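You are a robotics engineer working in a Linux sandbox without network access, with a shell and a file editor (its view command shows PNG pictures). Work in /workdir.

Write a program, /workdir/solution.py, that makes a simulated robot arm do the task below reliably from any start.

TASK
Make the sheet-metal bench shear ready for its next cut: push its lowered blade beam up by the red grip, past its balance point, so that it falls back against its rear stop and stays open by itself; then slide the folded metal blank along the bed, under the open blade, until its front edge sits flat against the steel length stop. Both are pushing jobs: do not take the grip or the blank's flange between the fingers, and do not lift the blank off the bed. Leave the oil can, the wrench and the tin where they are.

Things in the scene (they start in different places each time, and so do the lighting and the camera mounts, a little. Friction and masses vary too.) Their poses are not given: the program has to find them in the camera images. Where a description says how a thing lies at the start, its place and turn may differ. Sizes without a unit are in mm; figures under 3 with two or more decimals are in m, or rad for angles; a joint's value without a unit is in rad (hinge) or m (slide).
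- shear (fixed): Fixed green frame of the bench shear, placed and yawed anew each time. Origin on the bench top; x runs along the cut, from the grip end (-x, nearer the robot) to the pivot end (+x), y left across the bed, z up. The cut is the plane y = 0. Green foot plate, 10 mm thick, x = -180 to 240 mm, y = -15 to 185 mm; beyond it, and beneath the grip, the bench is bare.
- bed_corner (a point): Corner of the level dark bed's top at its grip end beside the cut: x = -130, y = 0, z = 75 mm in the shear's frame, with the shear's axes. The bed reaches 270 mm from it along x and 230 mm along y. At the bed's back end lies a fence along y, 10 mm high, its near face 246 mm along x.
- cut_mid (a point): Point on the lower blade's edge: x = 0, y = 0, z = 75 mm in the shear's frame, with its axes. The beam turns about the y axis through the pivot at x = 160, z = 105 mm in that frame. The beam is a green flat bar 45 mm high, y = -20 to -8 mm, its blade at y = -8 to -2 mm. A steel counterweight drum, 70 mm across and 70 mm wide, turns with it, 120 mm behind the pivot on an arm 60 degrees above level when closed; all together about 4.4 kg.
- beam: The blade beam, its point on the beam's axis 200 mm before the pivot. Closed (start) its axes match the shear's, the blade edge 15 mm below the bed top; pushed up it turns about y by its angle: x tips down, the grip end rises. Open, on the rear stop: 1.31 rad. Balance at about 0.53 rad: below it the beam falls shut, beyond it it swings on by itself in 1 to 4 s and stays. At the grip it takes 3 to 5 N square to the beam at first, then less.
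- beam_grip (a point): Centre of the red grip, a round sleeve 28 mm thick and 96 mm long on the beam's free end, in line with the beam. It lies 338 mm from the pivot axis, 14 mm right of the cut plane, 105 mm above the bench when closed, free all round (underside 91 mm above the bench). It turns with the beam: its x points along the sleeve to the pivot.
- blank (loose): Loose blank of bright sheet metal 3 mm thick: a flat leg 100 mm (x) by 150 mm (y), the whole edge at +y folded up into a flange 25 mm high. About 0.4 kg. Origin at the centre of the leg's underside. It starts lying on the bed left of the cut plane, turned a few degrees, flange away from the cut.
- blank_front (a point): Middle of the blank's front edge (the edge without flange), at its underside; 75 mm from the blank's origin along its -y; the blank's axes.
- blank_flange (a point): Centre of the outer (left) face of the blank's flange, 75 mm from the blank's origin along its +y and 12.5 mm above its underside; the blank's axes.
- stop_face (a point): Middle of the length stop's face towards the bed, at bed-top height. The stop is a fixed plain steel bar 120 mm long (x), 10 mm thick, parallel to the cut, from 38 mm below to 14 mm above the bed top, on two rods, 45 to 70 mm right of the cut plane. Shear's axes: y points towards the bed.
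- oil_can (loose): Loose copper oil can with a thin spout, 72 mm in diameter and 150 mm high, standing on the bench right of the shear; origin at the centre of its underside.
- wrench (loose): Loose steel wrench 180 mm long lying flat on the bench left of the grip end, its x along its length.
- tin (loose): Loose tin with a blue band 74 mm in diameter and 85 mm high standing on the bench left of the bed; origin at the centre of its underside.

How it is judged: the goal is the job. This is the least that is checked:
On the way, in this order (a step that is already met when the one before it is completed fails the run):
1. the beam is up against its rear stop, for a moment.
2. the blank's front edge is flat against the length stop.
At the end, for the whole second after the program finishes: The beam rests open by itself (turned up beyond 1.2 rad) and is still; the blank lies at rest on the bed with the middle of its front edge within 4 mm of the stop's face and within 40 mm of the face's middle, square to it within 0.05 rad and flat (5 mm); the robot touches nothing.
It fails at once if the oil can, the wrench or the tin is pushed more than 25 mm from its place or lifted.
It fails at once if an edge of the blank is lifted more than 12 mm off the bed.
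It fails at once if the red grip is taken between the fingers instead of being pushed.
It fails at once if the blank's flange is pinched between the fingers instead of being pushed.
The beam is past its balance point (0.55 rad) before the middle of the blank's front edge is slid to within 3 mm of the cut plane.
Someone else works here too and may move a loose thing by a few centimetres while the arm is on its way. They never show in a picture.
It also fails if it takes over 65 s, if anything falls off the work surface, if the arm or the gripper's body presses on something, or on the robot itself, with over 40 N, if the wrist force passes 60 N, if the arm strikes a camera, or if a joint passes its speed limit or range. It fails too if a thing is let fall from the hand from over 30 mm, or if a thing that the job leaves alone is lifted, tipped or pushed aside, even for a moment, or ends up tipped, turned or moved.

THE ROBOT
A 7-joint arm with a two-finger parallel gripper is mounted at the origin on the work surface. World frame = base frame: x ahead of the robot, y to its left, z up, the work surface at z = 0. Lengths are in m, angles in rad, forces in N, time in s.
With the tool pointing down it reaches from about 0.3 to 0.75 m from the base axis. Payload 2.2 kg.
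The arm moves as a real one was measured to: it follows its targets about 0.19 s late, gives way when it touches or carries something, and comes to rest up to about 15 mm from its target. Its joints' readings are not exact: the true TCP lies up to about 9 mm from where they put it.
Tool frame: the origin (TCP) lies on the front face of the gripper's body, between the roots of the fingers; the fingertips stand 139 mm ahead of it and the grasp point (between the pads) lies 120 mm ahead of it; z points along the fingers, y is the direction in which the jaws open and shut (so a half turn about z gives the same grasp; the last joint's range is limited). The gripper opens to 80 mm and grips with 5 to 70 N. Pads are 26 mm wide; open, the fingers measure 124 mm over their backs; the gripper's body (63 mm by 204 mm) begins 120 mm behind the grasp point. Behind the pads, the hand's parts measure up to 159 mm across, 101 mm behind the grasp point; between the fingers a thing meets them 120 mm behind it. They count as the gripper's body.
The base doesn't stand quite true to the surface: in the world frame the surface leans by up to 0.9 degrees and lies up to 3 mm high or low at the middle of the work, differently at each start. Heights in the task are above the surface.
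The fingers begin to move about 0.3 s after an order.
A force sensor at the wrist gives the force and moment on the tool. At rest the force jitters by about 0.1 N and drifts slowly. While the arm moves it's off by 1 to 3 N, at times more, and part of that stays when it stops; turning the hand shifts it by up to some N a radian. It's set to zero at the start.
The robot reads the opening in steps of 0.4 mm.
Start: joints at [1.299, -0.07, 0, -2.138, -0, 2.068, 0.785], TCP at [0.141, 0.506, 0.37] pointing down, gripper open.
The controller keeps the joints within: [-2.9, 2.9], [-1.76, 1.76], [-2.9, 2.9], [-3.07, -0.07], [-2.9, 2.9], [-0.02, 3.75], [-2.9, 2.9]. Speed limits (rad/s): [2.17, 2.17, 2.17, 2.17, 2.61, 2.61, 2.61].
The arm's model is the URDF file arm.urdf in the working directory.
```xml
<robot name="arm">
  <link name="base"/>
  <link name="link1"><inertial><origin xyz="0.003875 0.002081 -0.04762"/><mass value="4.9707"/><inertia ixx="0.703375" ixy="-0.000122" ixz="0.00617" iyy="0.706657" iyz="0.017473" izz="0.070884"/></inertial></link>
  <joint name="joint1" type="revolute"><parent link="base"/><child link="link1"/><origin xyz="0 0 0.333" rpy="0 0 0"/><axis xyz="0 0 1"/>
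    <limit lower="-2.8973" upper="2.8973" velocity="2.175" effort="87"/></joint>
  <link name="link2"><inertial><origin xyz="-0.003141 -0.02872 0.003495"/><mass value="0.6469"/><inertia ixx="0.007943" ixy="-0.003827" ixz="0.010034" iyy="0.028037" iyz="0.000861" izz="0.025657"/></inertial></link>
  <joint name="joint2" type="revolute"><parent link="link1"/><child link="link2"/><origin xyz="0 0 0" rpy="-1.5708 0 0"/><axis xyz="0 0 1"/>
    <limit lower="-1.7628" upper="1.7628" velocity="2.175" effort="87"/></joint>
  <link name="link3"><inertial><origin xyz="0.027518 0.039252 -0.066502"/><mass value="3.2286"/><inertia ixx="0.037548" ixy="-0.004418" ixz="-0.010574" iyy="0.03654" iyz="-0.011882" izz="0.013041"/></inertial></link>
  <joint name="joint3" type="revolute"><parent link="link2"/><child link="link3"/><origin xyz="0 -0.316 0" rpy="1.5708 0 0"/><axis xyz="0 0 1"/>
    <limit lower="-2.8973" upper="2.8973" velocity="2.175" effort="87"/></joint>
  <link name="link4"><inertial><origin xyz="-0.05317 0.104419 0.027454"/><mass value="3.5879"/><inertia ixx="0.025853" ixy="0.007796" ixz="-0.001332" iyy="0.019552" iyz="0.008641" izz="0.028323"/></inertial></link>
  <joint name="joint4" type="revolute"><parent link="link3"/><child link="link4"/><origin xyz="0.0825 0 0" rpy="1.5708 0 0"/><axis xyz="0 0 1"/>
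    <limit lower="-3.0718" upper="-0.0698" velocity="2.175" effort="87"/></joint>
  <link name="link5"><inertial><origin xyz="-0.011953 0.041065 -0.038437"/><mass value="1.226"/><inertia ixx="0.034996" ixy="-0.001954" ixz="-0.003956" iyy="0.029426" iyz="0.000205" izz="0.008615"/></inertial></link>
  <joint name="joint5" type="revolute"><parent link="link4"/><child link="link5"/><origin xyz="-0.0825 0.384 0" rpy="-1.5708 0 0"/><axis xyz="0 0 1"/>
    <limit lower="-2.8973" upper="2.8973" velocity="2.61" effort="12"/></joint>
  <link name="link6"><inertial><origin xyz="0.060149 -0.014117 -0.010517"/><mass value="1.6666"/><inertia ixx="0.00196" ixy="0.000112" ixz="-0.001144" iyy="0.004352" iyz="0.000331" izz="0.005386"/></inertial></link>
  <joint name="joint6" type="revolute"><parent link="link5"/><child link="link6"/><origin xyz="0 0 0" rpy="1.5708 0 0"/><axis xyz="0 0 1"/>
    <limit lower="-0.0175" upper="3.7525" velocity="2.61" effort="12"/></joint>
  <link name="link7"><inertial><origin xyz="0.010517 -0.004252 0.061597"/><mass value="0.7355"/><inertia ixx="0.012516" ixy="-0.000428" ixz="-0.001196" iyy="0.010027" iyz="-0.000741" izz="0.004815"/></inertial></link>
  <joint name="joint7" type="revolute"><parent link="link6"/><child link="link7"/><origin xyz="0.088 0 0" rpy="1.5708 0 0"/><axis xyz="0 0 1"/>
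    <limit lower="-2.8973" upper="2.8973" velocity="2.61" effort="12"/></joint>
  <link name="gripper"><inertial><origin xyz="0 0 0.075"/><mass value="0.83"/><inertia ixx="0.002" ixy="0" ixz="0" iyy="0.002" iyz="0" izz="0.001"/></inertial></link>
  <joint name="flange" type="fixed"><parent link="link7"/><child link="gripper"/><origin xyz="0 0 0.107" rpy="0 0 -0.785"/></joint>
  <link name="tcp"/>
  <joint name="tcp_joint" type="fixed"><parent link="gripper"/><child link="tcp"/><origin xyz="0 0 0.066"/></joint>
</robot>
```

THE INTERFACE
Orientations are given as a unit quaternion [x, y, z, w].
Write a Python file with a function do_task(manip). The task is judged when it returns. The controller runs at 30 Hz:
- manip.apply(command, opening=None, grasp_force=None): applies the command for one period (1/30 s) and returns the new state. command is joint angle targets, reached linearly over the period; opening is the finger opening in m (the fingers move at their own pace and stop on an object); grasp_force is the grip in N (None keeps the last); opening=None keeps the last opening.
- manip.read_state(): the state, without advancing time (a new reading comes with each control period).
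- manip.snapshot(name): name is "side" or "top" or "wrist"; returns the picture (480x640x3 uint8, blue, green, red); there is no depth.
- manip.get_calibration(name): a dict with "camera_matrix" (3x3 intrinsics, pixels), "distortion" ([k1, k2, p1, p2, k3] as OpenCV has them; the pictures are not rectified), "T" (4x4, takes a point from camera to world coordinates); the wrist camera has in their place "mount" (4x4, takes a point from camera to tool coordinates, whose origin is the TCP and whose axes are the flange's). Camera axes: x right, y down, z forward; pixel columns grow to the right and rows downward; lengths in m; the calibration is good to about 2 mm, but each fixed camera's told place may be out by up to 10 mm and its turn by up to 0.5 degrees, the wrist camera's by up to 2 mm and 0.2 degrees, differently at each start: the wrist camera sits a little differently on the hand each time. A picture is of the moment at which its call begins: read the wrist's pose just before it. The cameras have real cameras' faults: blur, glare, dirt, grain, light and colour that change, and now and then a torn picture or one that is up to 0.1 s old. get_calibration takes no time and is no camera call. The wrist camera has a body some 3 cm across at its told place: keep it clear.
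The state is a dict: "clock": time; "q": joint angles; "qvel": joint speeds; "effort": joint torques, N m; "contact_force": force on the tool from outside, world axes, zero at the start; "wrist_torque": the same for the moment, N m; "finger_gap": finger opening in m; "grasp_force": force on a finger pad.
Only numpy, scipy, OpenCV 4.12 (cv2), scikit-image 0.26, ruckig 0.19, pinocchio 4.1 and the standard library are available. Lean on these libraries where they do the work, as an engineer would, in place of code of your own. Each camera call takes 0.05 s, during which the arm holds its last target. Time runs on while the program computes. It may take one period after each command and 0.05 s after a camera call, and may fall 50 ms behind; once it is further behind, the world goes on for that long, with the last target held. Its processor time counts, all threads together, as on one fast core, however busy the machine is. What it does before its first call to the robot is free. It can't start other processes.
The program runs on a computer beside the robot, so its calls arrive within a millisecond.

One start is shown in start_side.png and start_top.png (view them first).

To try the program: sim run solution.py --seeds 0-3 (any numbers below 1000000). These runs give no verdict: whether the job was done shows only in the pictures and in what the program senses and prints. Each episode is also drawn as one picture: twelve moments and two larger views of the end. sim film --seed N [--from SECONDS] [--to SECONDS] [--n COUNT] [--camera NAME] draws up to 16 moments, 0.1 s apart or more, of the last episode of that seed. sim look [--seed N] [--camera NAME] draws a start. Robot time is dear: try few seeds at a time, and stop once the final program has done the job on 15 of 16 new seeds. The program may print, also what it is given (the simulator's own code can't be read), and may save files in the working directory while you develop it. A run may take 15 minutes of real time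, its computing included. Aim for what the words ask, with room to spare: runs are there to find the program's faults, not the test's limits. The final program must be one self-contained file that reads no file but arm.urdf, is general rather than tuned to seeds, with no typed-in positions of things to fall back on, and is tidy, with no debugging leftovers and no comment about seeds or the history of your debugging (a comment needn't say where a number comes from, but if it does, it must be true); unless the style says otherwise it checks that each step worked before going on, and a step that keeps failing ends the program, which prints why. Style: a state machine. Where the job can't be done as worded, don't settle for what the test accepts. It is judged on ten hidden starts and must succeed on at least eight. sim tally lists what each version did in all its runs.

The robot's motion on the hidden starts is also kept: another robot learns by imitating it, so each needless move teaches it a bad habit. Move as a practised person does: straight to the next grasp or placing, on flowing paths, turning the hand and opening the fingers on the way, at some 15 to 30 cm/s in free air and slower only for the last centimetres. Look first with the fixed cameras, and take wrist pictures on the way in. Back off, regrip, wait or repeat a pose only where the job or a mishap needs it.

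View /workdir/start_side.png

View /workdir/start_top.png

```bash
cd /workdir; ls -la; sim --help; sim run --help; sim look --help; sim film --help; nproc; python -V
```

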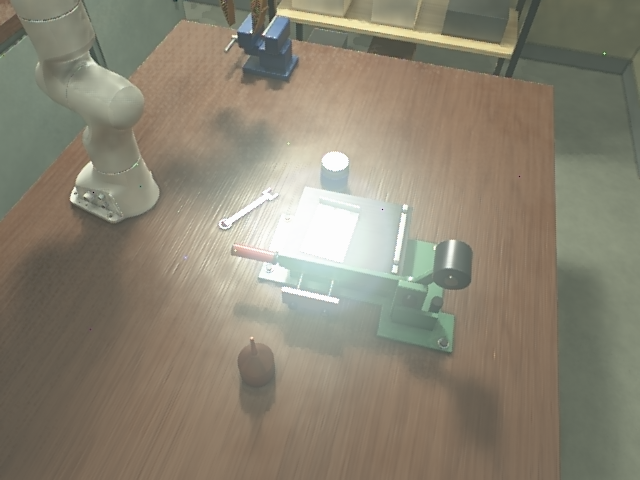

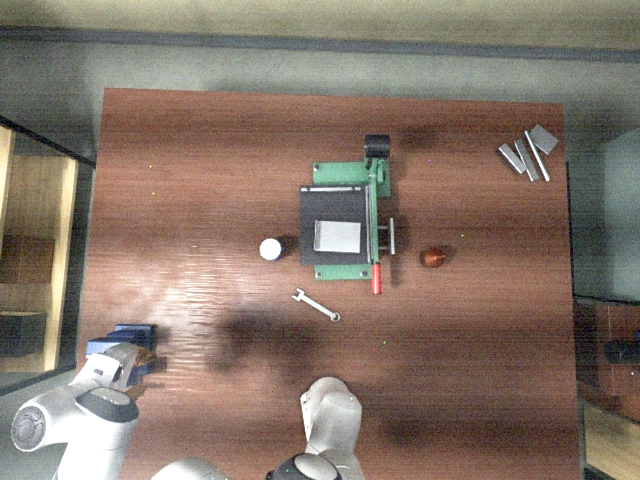

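```text
total 900
drwxr-xr-x  3 agent agent   4096 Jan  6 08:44 .
drwxr-xr-x 23 root  root    4096 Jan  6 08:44 ..
-rw-r--r--  1 agent agent   3567 Jan  1  1970 arm.urdf
drwxr-xr-x  2 agent agent   4096 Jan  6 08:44 pics
-rw-r--r--  1 agent agent 316251 Jan  1  1970 start_side.png
-rw-r--r--  1 agent agent 583601 Jan  1  1970 start_top.png
usage: sim [-h] {run,look,film,tally} ...

positional arguments:
  {run,look,film,tally}

options:
  -h, --help            show this help message and exit
usage: sim run [-h] [--seeds SEEDS] [--film] program

positional arguments:
  program

options:
  -h, --help     show this help message and exit
  --seeds SEEDS
  --film
usage: sim look [-h] [--seed SEED] [--camera CAMERA]

options:
  -h, --help       show this help message and exit
  --seed SEED
  --camera CAMERA
usage: sim film [-h] [--seed SEED] [--from START] [--to STOP] [--n N]
                [--camera CAMERA]

options:
  -h, --help       show this help message and exit
  --seed SEED
  --from START
  --to STOP
  --n N
  --camera CAMERA
4
Python 3.13.15
```

```bash
cd /workdir; mkdir -p data; cat > grab.py <<'E'
import numpy as np, cv2, pickle, os, time
def do_task(m):
    d={'state':m.read_state()}
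    for n in ('side','top','wrist'):
        d[n+'_cal']=m.get_calibration(n)
        d[n]=[m.snapshot(n) for _ in range(3)]
    k=len(os.listdir('data'))
    pickle.dump(d,open('data/g%d_%d.pkl'%(k,int(d['top_cal']['T'][0][3]*1e6)%100000),'wb'))
    if k==0:
        print(d['state'])
        for n in ('side','top','wrist'): print(n,d[n+'_cal'])
E
time sim run grab.py --seeds 0-11; ls data pics; sim tally
```

```text
seed 0: ran (1.75 s)
  peaks (forces smoothed over 0.04 s; joint_speed as a share of its limit): {'wrist_N': 0.04, 'joint_speed': 0.0}
  printed:
    {'clock': 0.0, 'q': array([ 1.29899727e+00, -6.91498108e-02,  5.31279368e-06, -2.14028449e+00,
            1.56804455e-08,  2.06761245e+00,  7.85005290e-01]), 'qvel': array([-0.00257323, -0.00100545, -0.00180028,  0.00012879,  0.0013148 ,
            0.00392513,  0.00050076]), 'effort': array([ -0.08919664, -28.29718483,  -0.12568513,  22.98135681,
             0.55880204,   2.46253342,   0.09855945]), 'contact_force': array([0., 0., 0.]), 'wrist_torque': array([-0.00189183, -0.0012237 , -0.00284561]), 'grasp_force': 0.0, 'finger_gap': 0.080465}
    side {'camera_matrix': array([[493.69,   0.  , 316.42],
           [  0.  , 493.69, 217.2 ],
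           [  0.  ,   0.  ,   1.  ]]), 'distortion': array([0., 0., 0., 0., 0.]), 'T': array([[ 0.9664724 ,  0.2012264 , -0.15949616,  0.69951875],
           [ 0.25672507, -0.74558889,  0.61497109, -0.69183546],
           [ 0.00482985, -0.63529926, -0.77225095,  0.96614349],
           [ 0.        ,  0.        ,  0.        ,  1.        ]])}
    top {'camera_matrix': array([[348.29333333,   0.        , 329.14      ],
           [  0.        , 348.29333333, 239.02666667],
           [  0.        ,   0.        ,   1.        ]]), 'distortion': array([0., 0., 0., 0., 0.]), 'T': array([[-0.01019226, -0.99614036,  0.08718086,  0.42298644],
           [-0.99992656,  0.01072486,  0.00564289, -0.00285639],
           [-0.00655611, -0.08711695, -0.99617652,  1.22863115],
           [ 0.        ,  0.        ,  0.        ,  1.        ]])}
    wrist {'camera_matrix': array([[392.58,   0.  , 317.41],
           [  0.  , 391.55, 242.84],
           [  0.  ,   0.  ,   1.  ]]), 'distortion': array([-5.113e-02,  5.475e-02, -3.000e-05,  4.200e-04, -1.768e-02]), 'mount': array([[ 9.99803668e-05, -9.73924760e-01, -2.26871222e-01,
             6.74307862e-02],
           [ 9.99999990e-01,  7.39458407e-05,  1.23253537e-04,
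            -1.01667715e-02],
           [-1.03263488e-04, -2.26871232e-01,  9.73924758e-01,
            -4.54853544e-02],
           [ 0.00000000e+00,  0.00000000e+00,  0.00000000e+00,
             1.00000000e+00]])}
seed 1: ran (1.75 s)
  peaks (forces smoothed over 0.04 s; joint_speed as a share of its limit): {'wrist_N': 0.05, 'joint_speed': 0.0}
seed 2: ran (1.75 s)
  peaks (forces smoothed over 0.04 s; joint_speed as a share of its limit): {'wrist_N': 0.03, 'joint_speed': 0.0}
seed 3: ran (1.75 s)
  peaks (forces smoothed over 0.04 s; joint_speed as a share of its limit): {'wrist_N': 0.05, 'joint_speed': 0.0}
seed 4: ran (1.75 s)
  peaks (forces smoothed over 0.04 s; joint_speed as a share of its limit): {'wrist_N': 0.03, 'joint_speed': 0.0}
seed 5: ran (1.75 s)
  peaks (forces smoothed over 0.04 s; joint_speed as a share of its limit): {'wrist_N': 0.03, 'joint_speed': 0.0}
seed 6: ran (1.75 s)
  peaks (forces smoothed over 0.04 s; joint_speed as a share of its limit): {'wrist_N': 0.07, 'joint_speed': 0.0}
seed 7: ran (1.75 s)
  peaks (forces smoothed over 0.04 s; joint_speed as a share of its limit): {'wrist_N': 0.05, 'joint_speed': 0.0}
seed 8: ran (1.75 s)
  peaks (forces smoothed over 0.04 s; joint_speed as a share of its limit): {'wrist_N': 0.03, 'joint_speed': 0.0}
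seed 9: ran (1.75 s)
  peaks (forces smoothed over 0.04 s; joint_speed as a share of its limit): {'wrist_N': 0.03, 'joint_speed': 0.0}
seed 10: ran (1.75 s)
  peaks (forces smoothed over 0.04 s; joint_speed as a share of its limit): {'wrist_N': 0.03, 'joint_speed': 0.0}
seed 11: ran (1.75 s)
  peaks (forces smoothed over 0.04 s; joint_speed as a share of its limit): {'wrist_N': 0.05, 'joint_speed': 0.0}
12 run
data:
g0_22986.pkl
g10_52213.pkl
g11_99761.pkl
g1_9077.pkl
g2_11844.pkl
g3_15678.pkl
g4_13089.pkl
g5_12586.pkl
g6_87367.pkl
g7_50914.pkl
g8_40646.pkl
g9_27803.pkl

pics:
version 1, grab.py: 12 runs, on seeds 0-11; peak wrist force 0 N, highest fall 0 mm, largest shift of a thing to be left alone 0 mm
The program as it stands hasn't run.

real	0m40.288s
user	0m0.055s
sys	0m0.004s
```

```bash
cd /workdir; ls pics; cat > mont.py <<'E'
import pickle,glob,cv2,numpy as np
D=[pickle.load(open(glob.glob('data/g%d_*'%i)[0],'rb')) for i in range(12)]
for n in('top','side','wrist'):
    cv2.imwrite('m_%s.png'%n,np.vstack([np.hstack([D[r*3+c][n][0] for c in range(3)]) for r in range(4)]))
for d in D: print(d['top_cal']['T'][:3,3].round(3),d['top_cal']['camera_matrix'][0,0],d['side_cal']['T'][:3,3].round(3),d['side_cal']['distortion'])
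E
python mont.py
```

View /workdir/m_top.png

View /workdir/m_side.png

View /workdir/m_wrist.png

```text
[ 0.423 -0.003  1.229] 348.29333333333335 [ 0.7   -0.692  0.966] [0. 0. 0. 0. 0.]
[0.409 0.013 1.25 ] 348.29333333333335 [ 0.664 -0.66   0.969] [0. 0. 0. 0. 0.]
[0.412 0.021 1.253] 348.29333333333335 [ 0.694 -0.674  1.   ] [0. 0. 0. 0. 0.]
[0.416 0.021 1.245] 348.29333333333335 [ 0.711 -0.669  0.982] [0. 0. 0. 0. 0.]
[0.413 0.009 1.25 ] 348.29333333333335 [ 0.723 -0.696  1.002] [0. 0. 0. 0. 0.]
[0.413 0.014 1.234] 348.29333333333335 [ 0.68  -0.686  0.982] [0. 0. 0. 0. 0.]
[ 0.387 -0.007  1.229] 348.29333333333335 [ 0.673 -0.698  0.986] [0. 0. 0. 0. 0.]
[0.451 0.002 1.243] 348.29333333333335 [ 0.708 -0.682  0.984] [0. 0. 0. 0. 0.]
[0.441 0.026 1.243] 348.29333333333335 [ 0.718 -0.683  1.01 ] [0. 0. 0. 0. 0.]
[0.428 0.026 1.251] 348.29333333333335 [ 0.722 -0.661  0.992] [0. 0. 0. 0. 0.]
[ 4.520e-01 -1.000e-03  1.257e+00] 348.29333333333335 [ 0.726 -0.667  1.007] [0. 0. 0. 0. 0.]
[0.4   0.016 1.253] 348.29333333333335 [ 0.702 -0.681  1.018] [0. 0. 0. 0. 0.]
```

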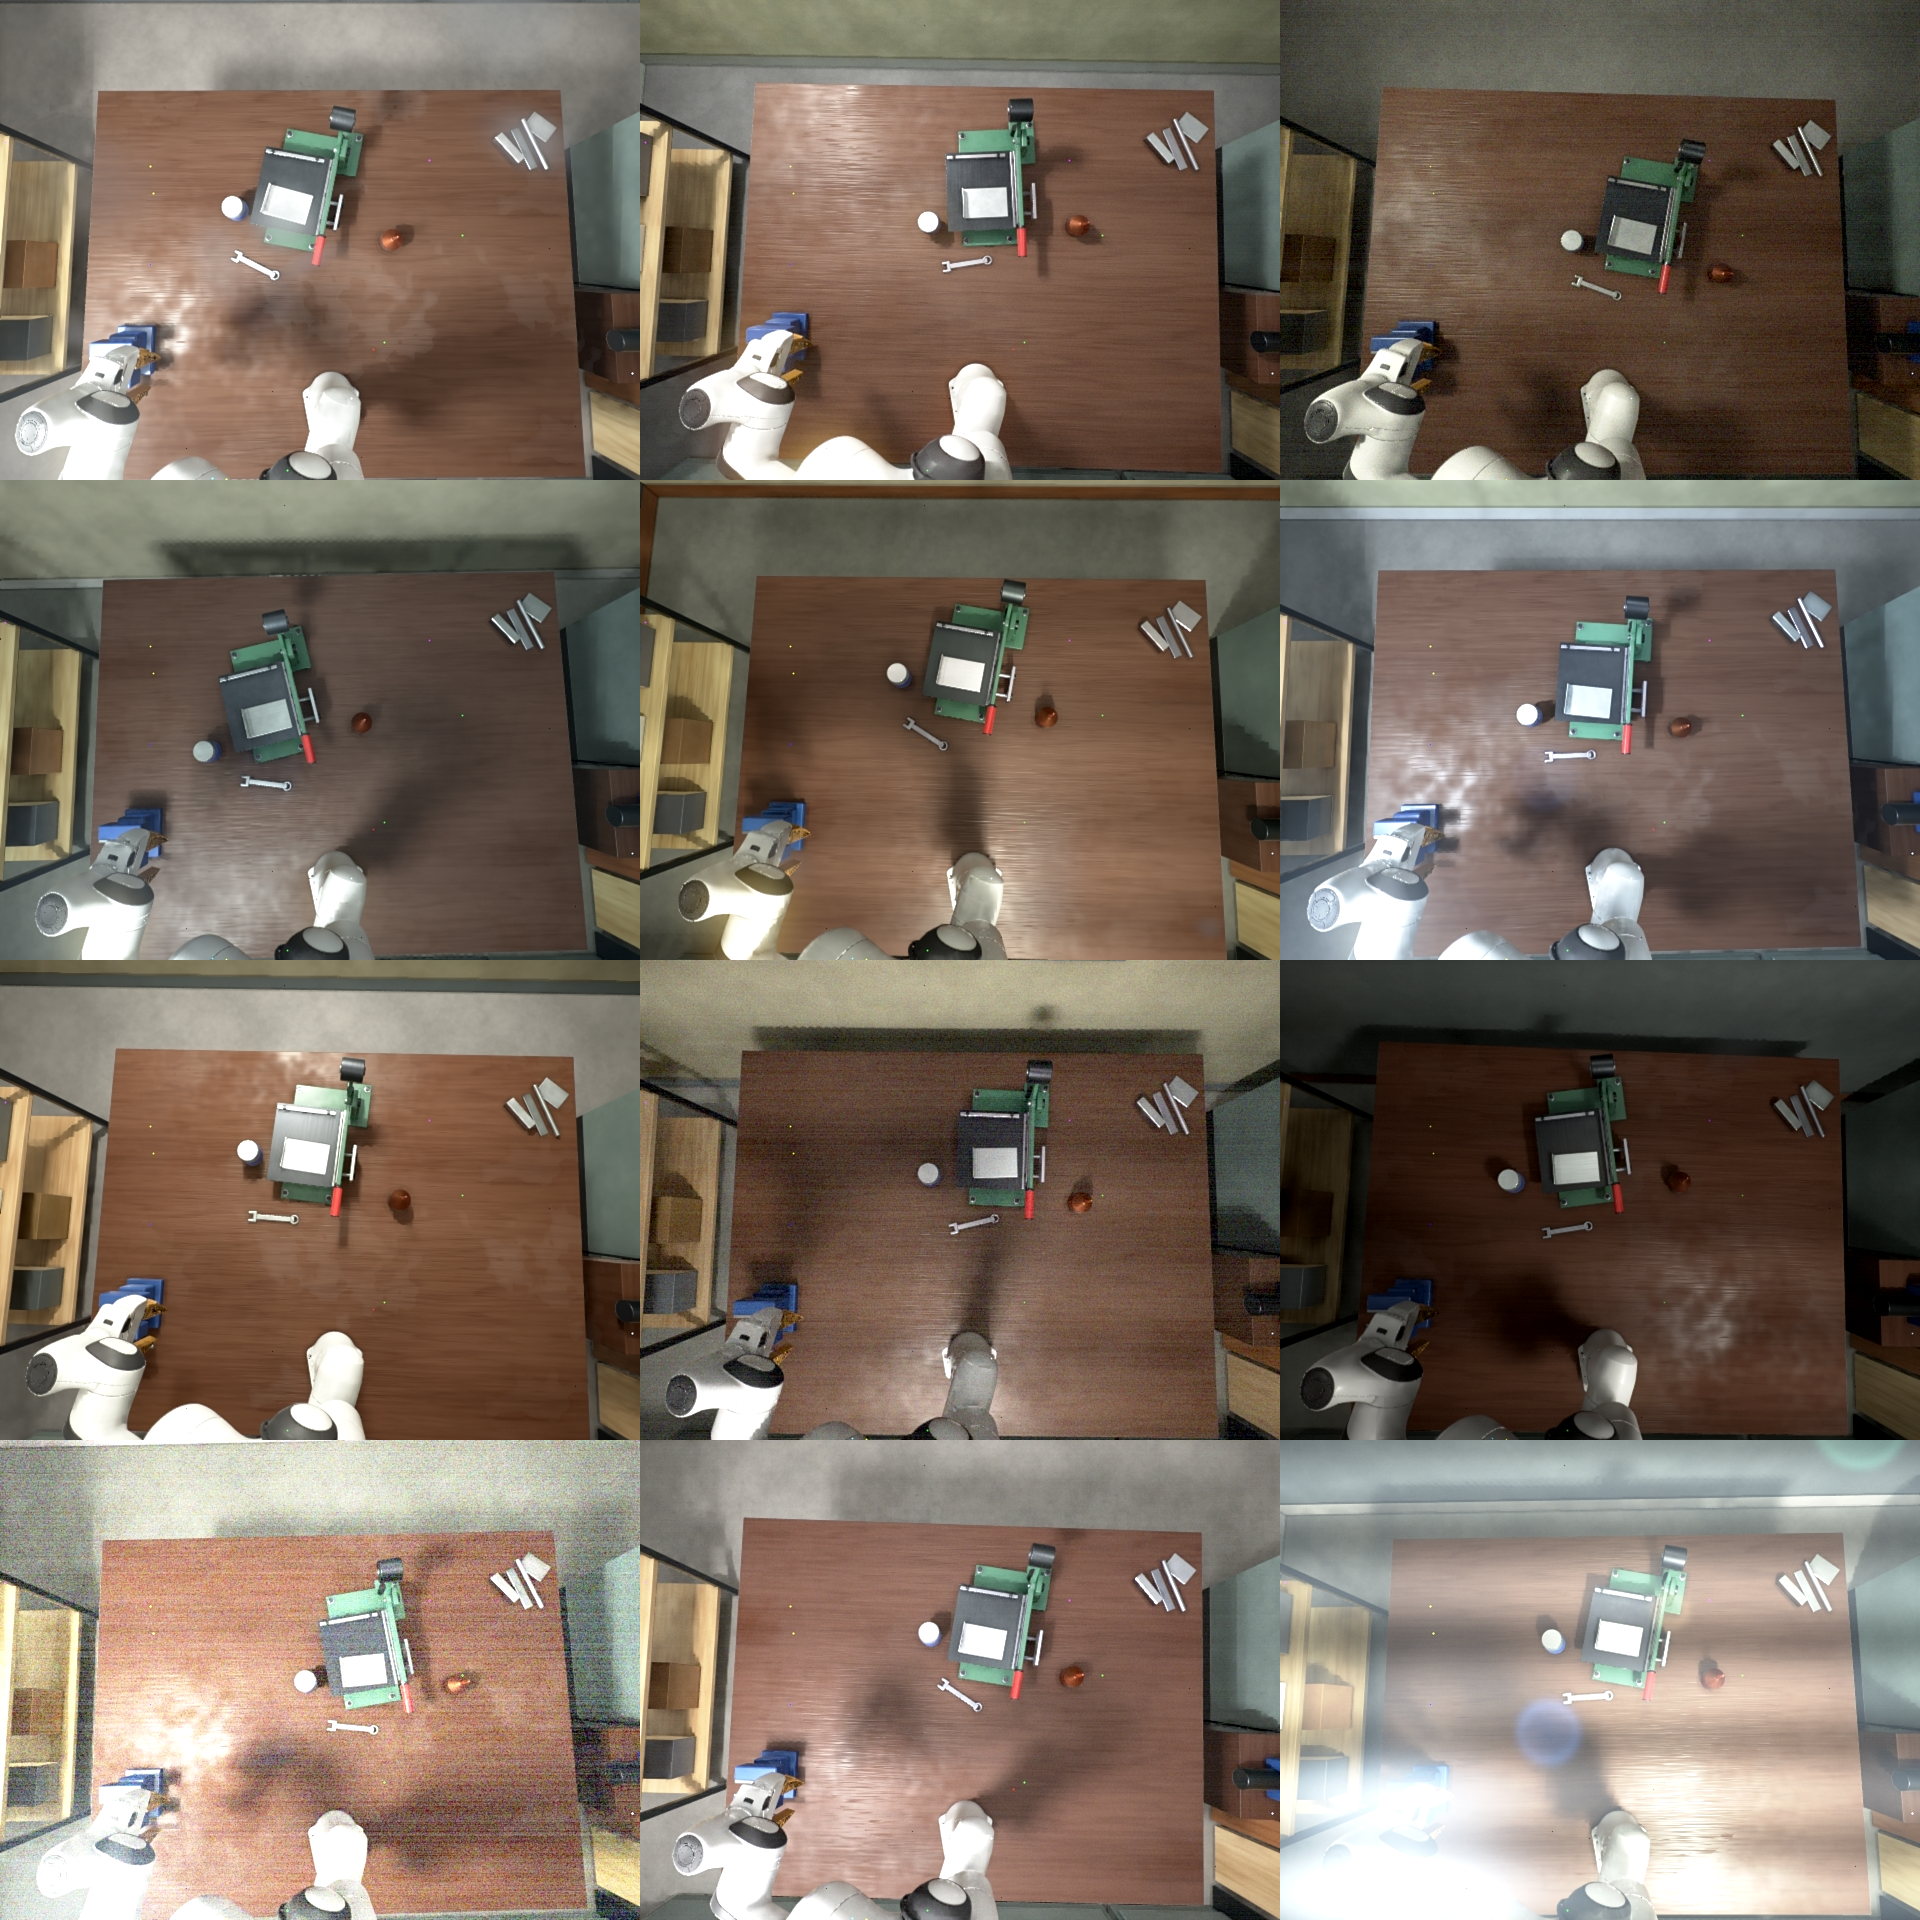

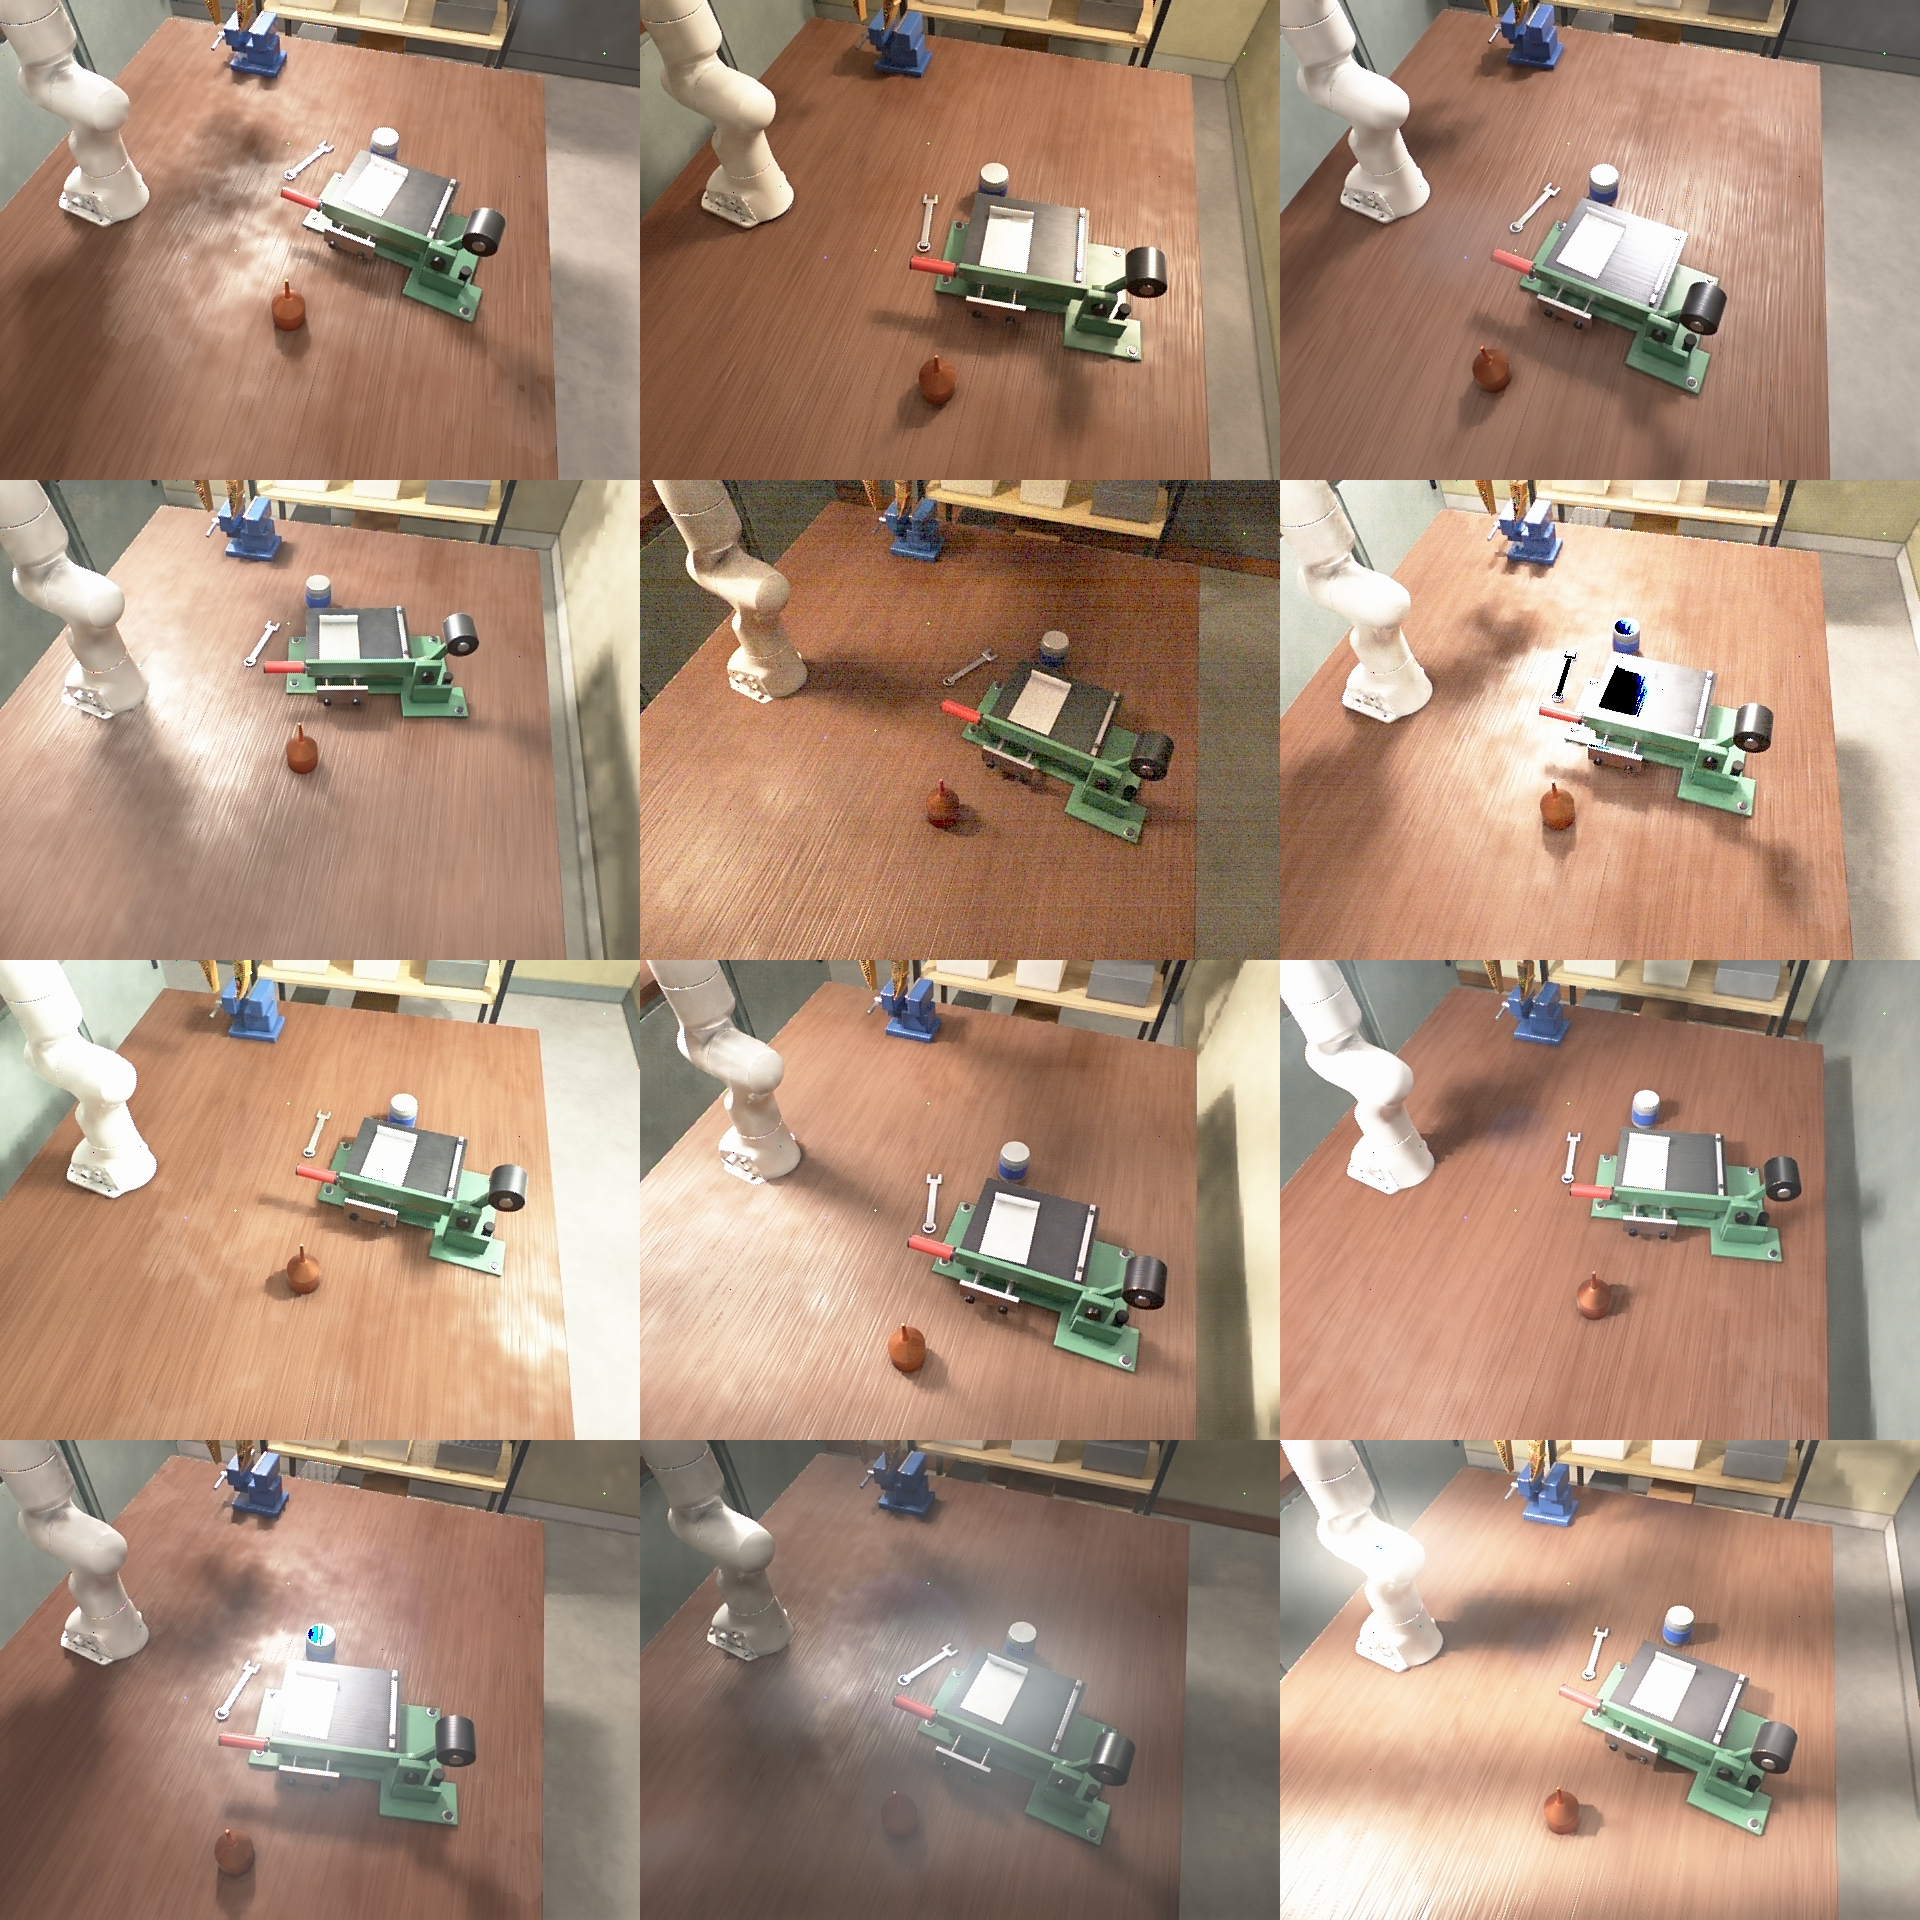

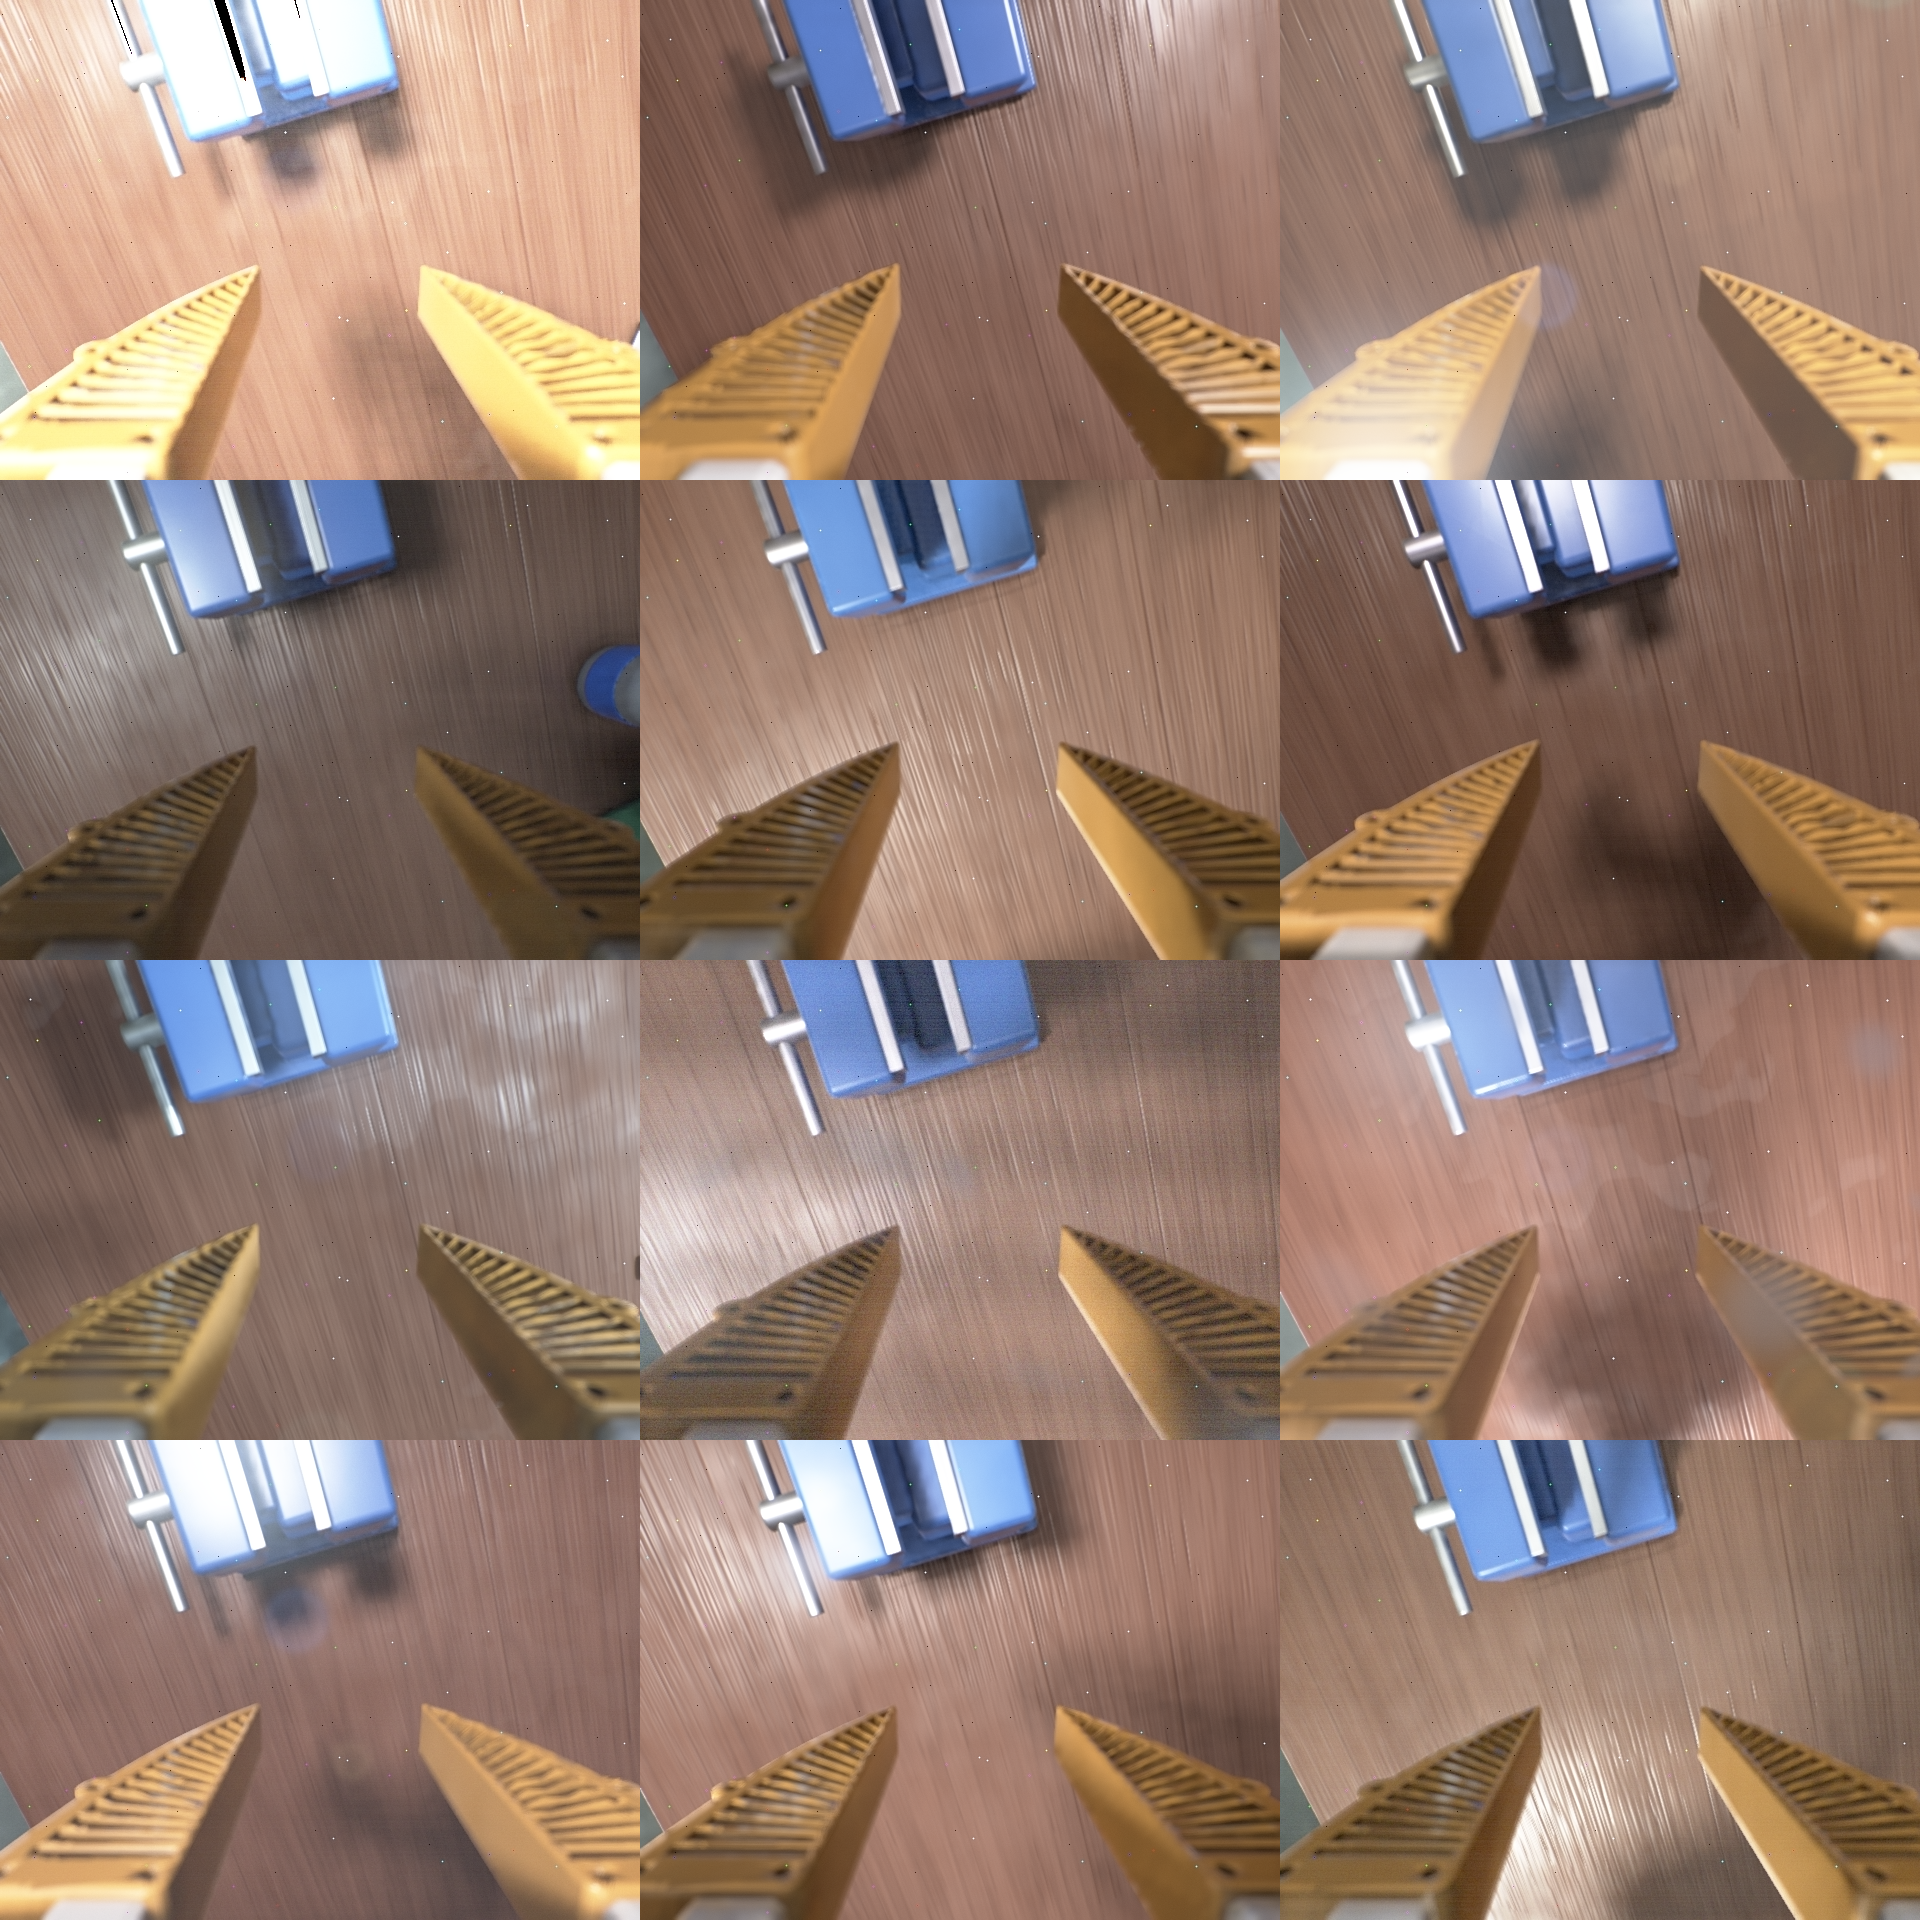

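```bash
cd /workdir; cat > z.py <<'E'
import pickle,glob,cv2,numpy as np
D=[pickle.load(open(glob.glob('data/g%d_*'%i)[0],'rb')) for i in range(12)]
def av(d,n): return np.median(np.array(d[n]),0).astype(np.uint8)
a=cv2.resize(av(D[1],'top')[85:285,260:470],None,fx=4.5,fy=4.5,interpolation=cv2.INTER_CUBIC)
b=cv2.resize(av(D[1],'side')[170:370,260:540],None,fx=4.5,fy=4.5,interpolation=cv2.INTER_CUBIC)
cv2.imwrite('z.png',np.hstack([a,b]))
E
python z.py; sim look --seed 1; sim look --seed 1 --camera x; ls pics
```

View /workdir/z.png

```text
picture: /workdir/pics/look_1.png
look_1.png
refused: cameras: side, top, wrist
```

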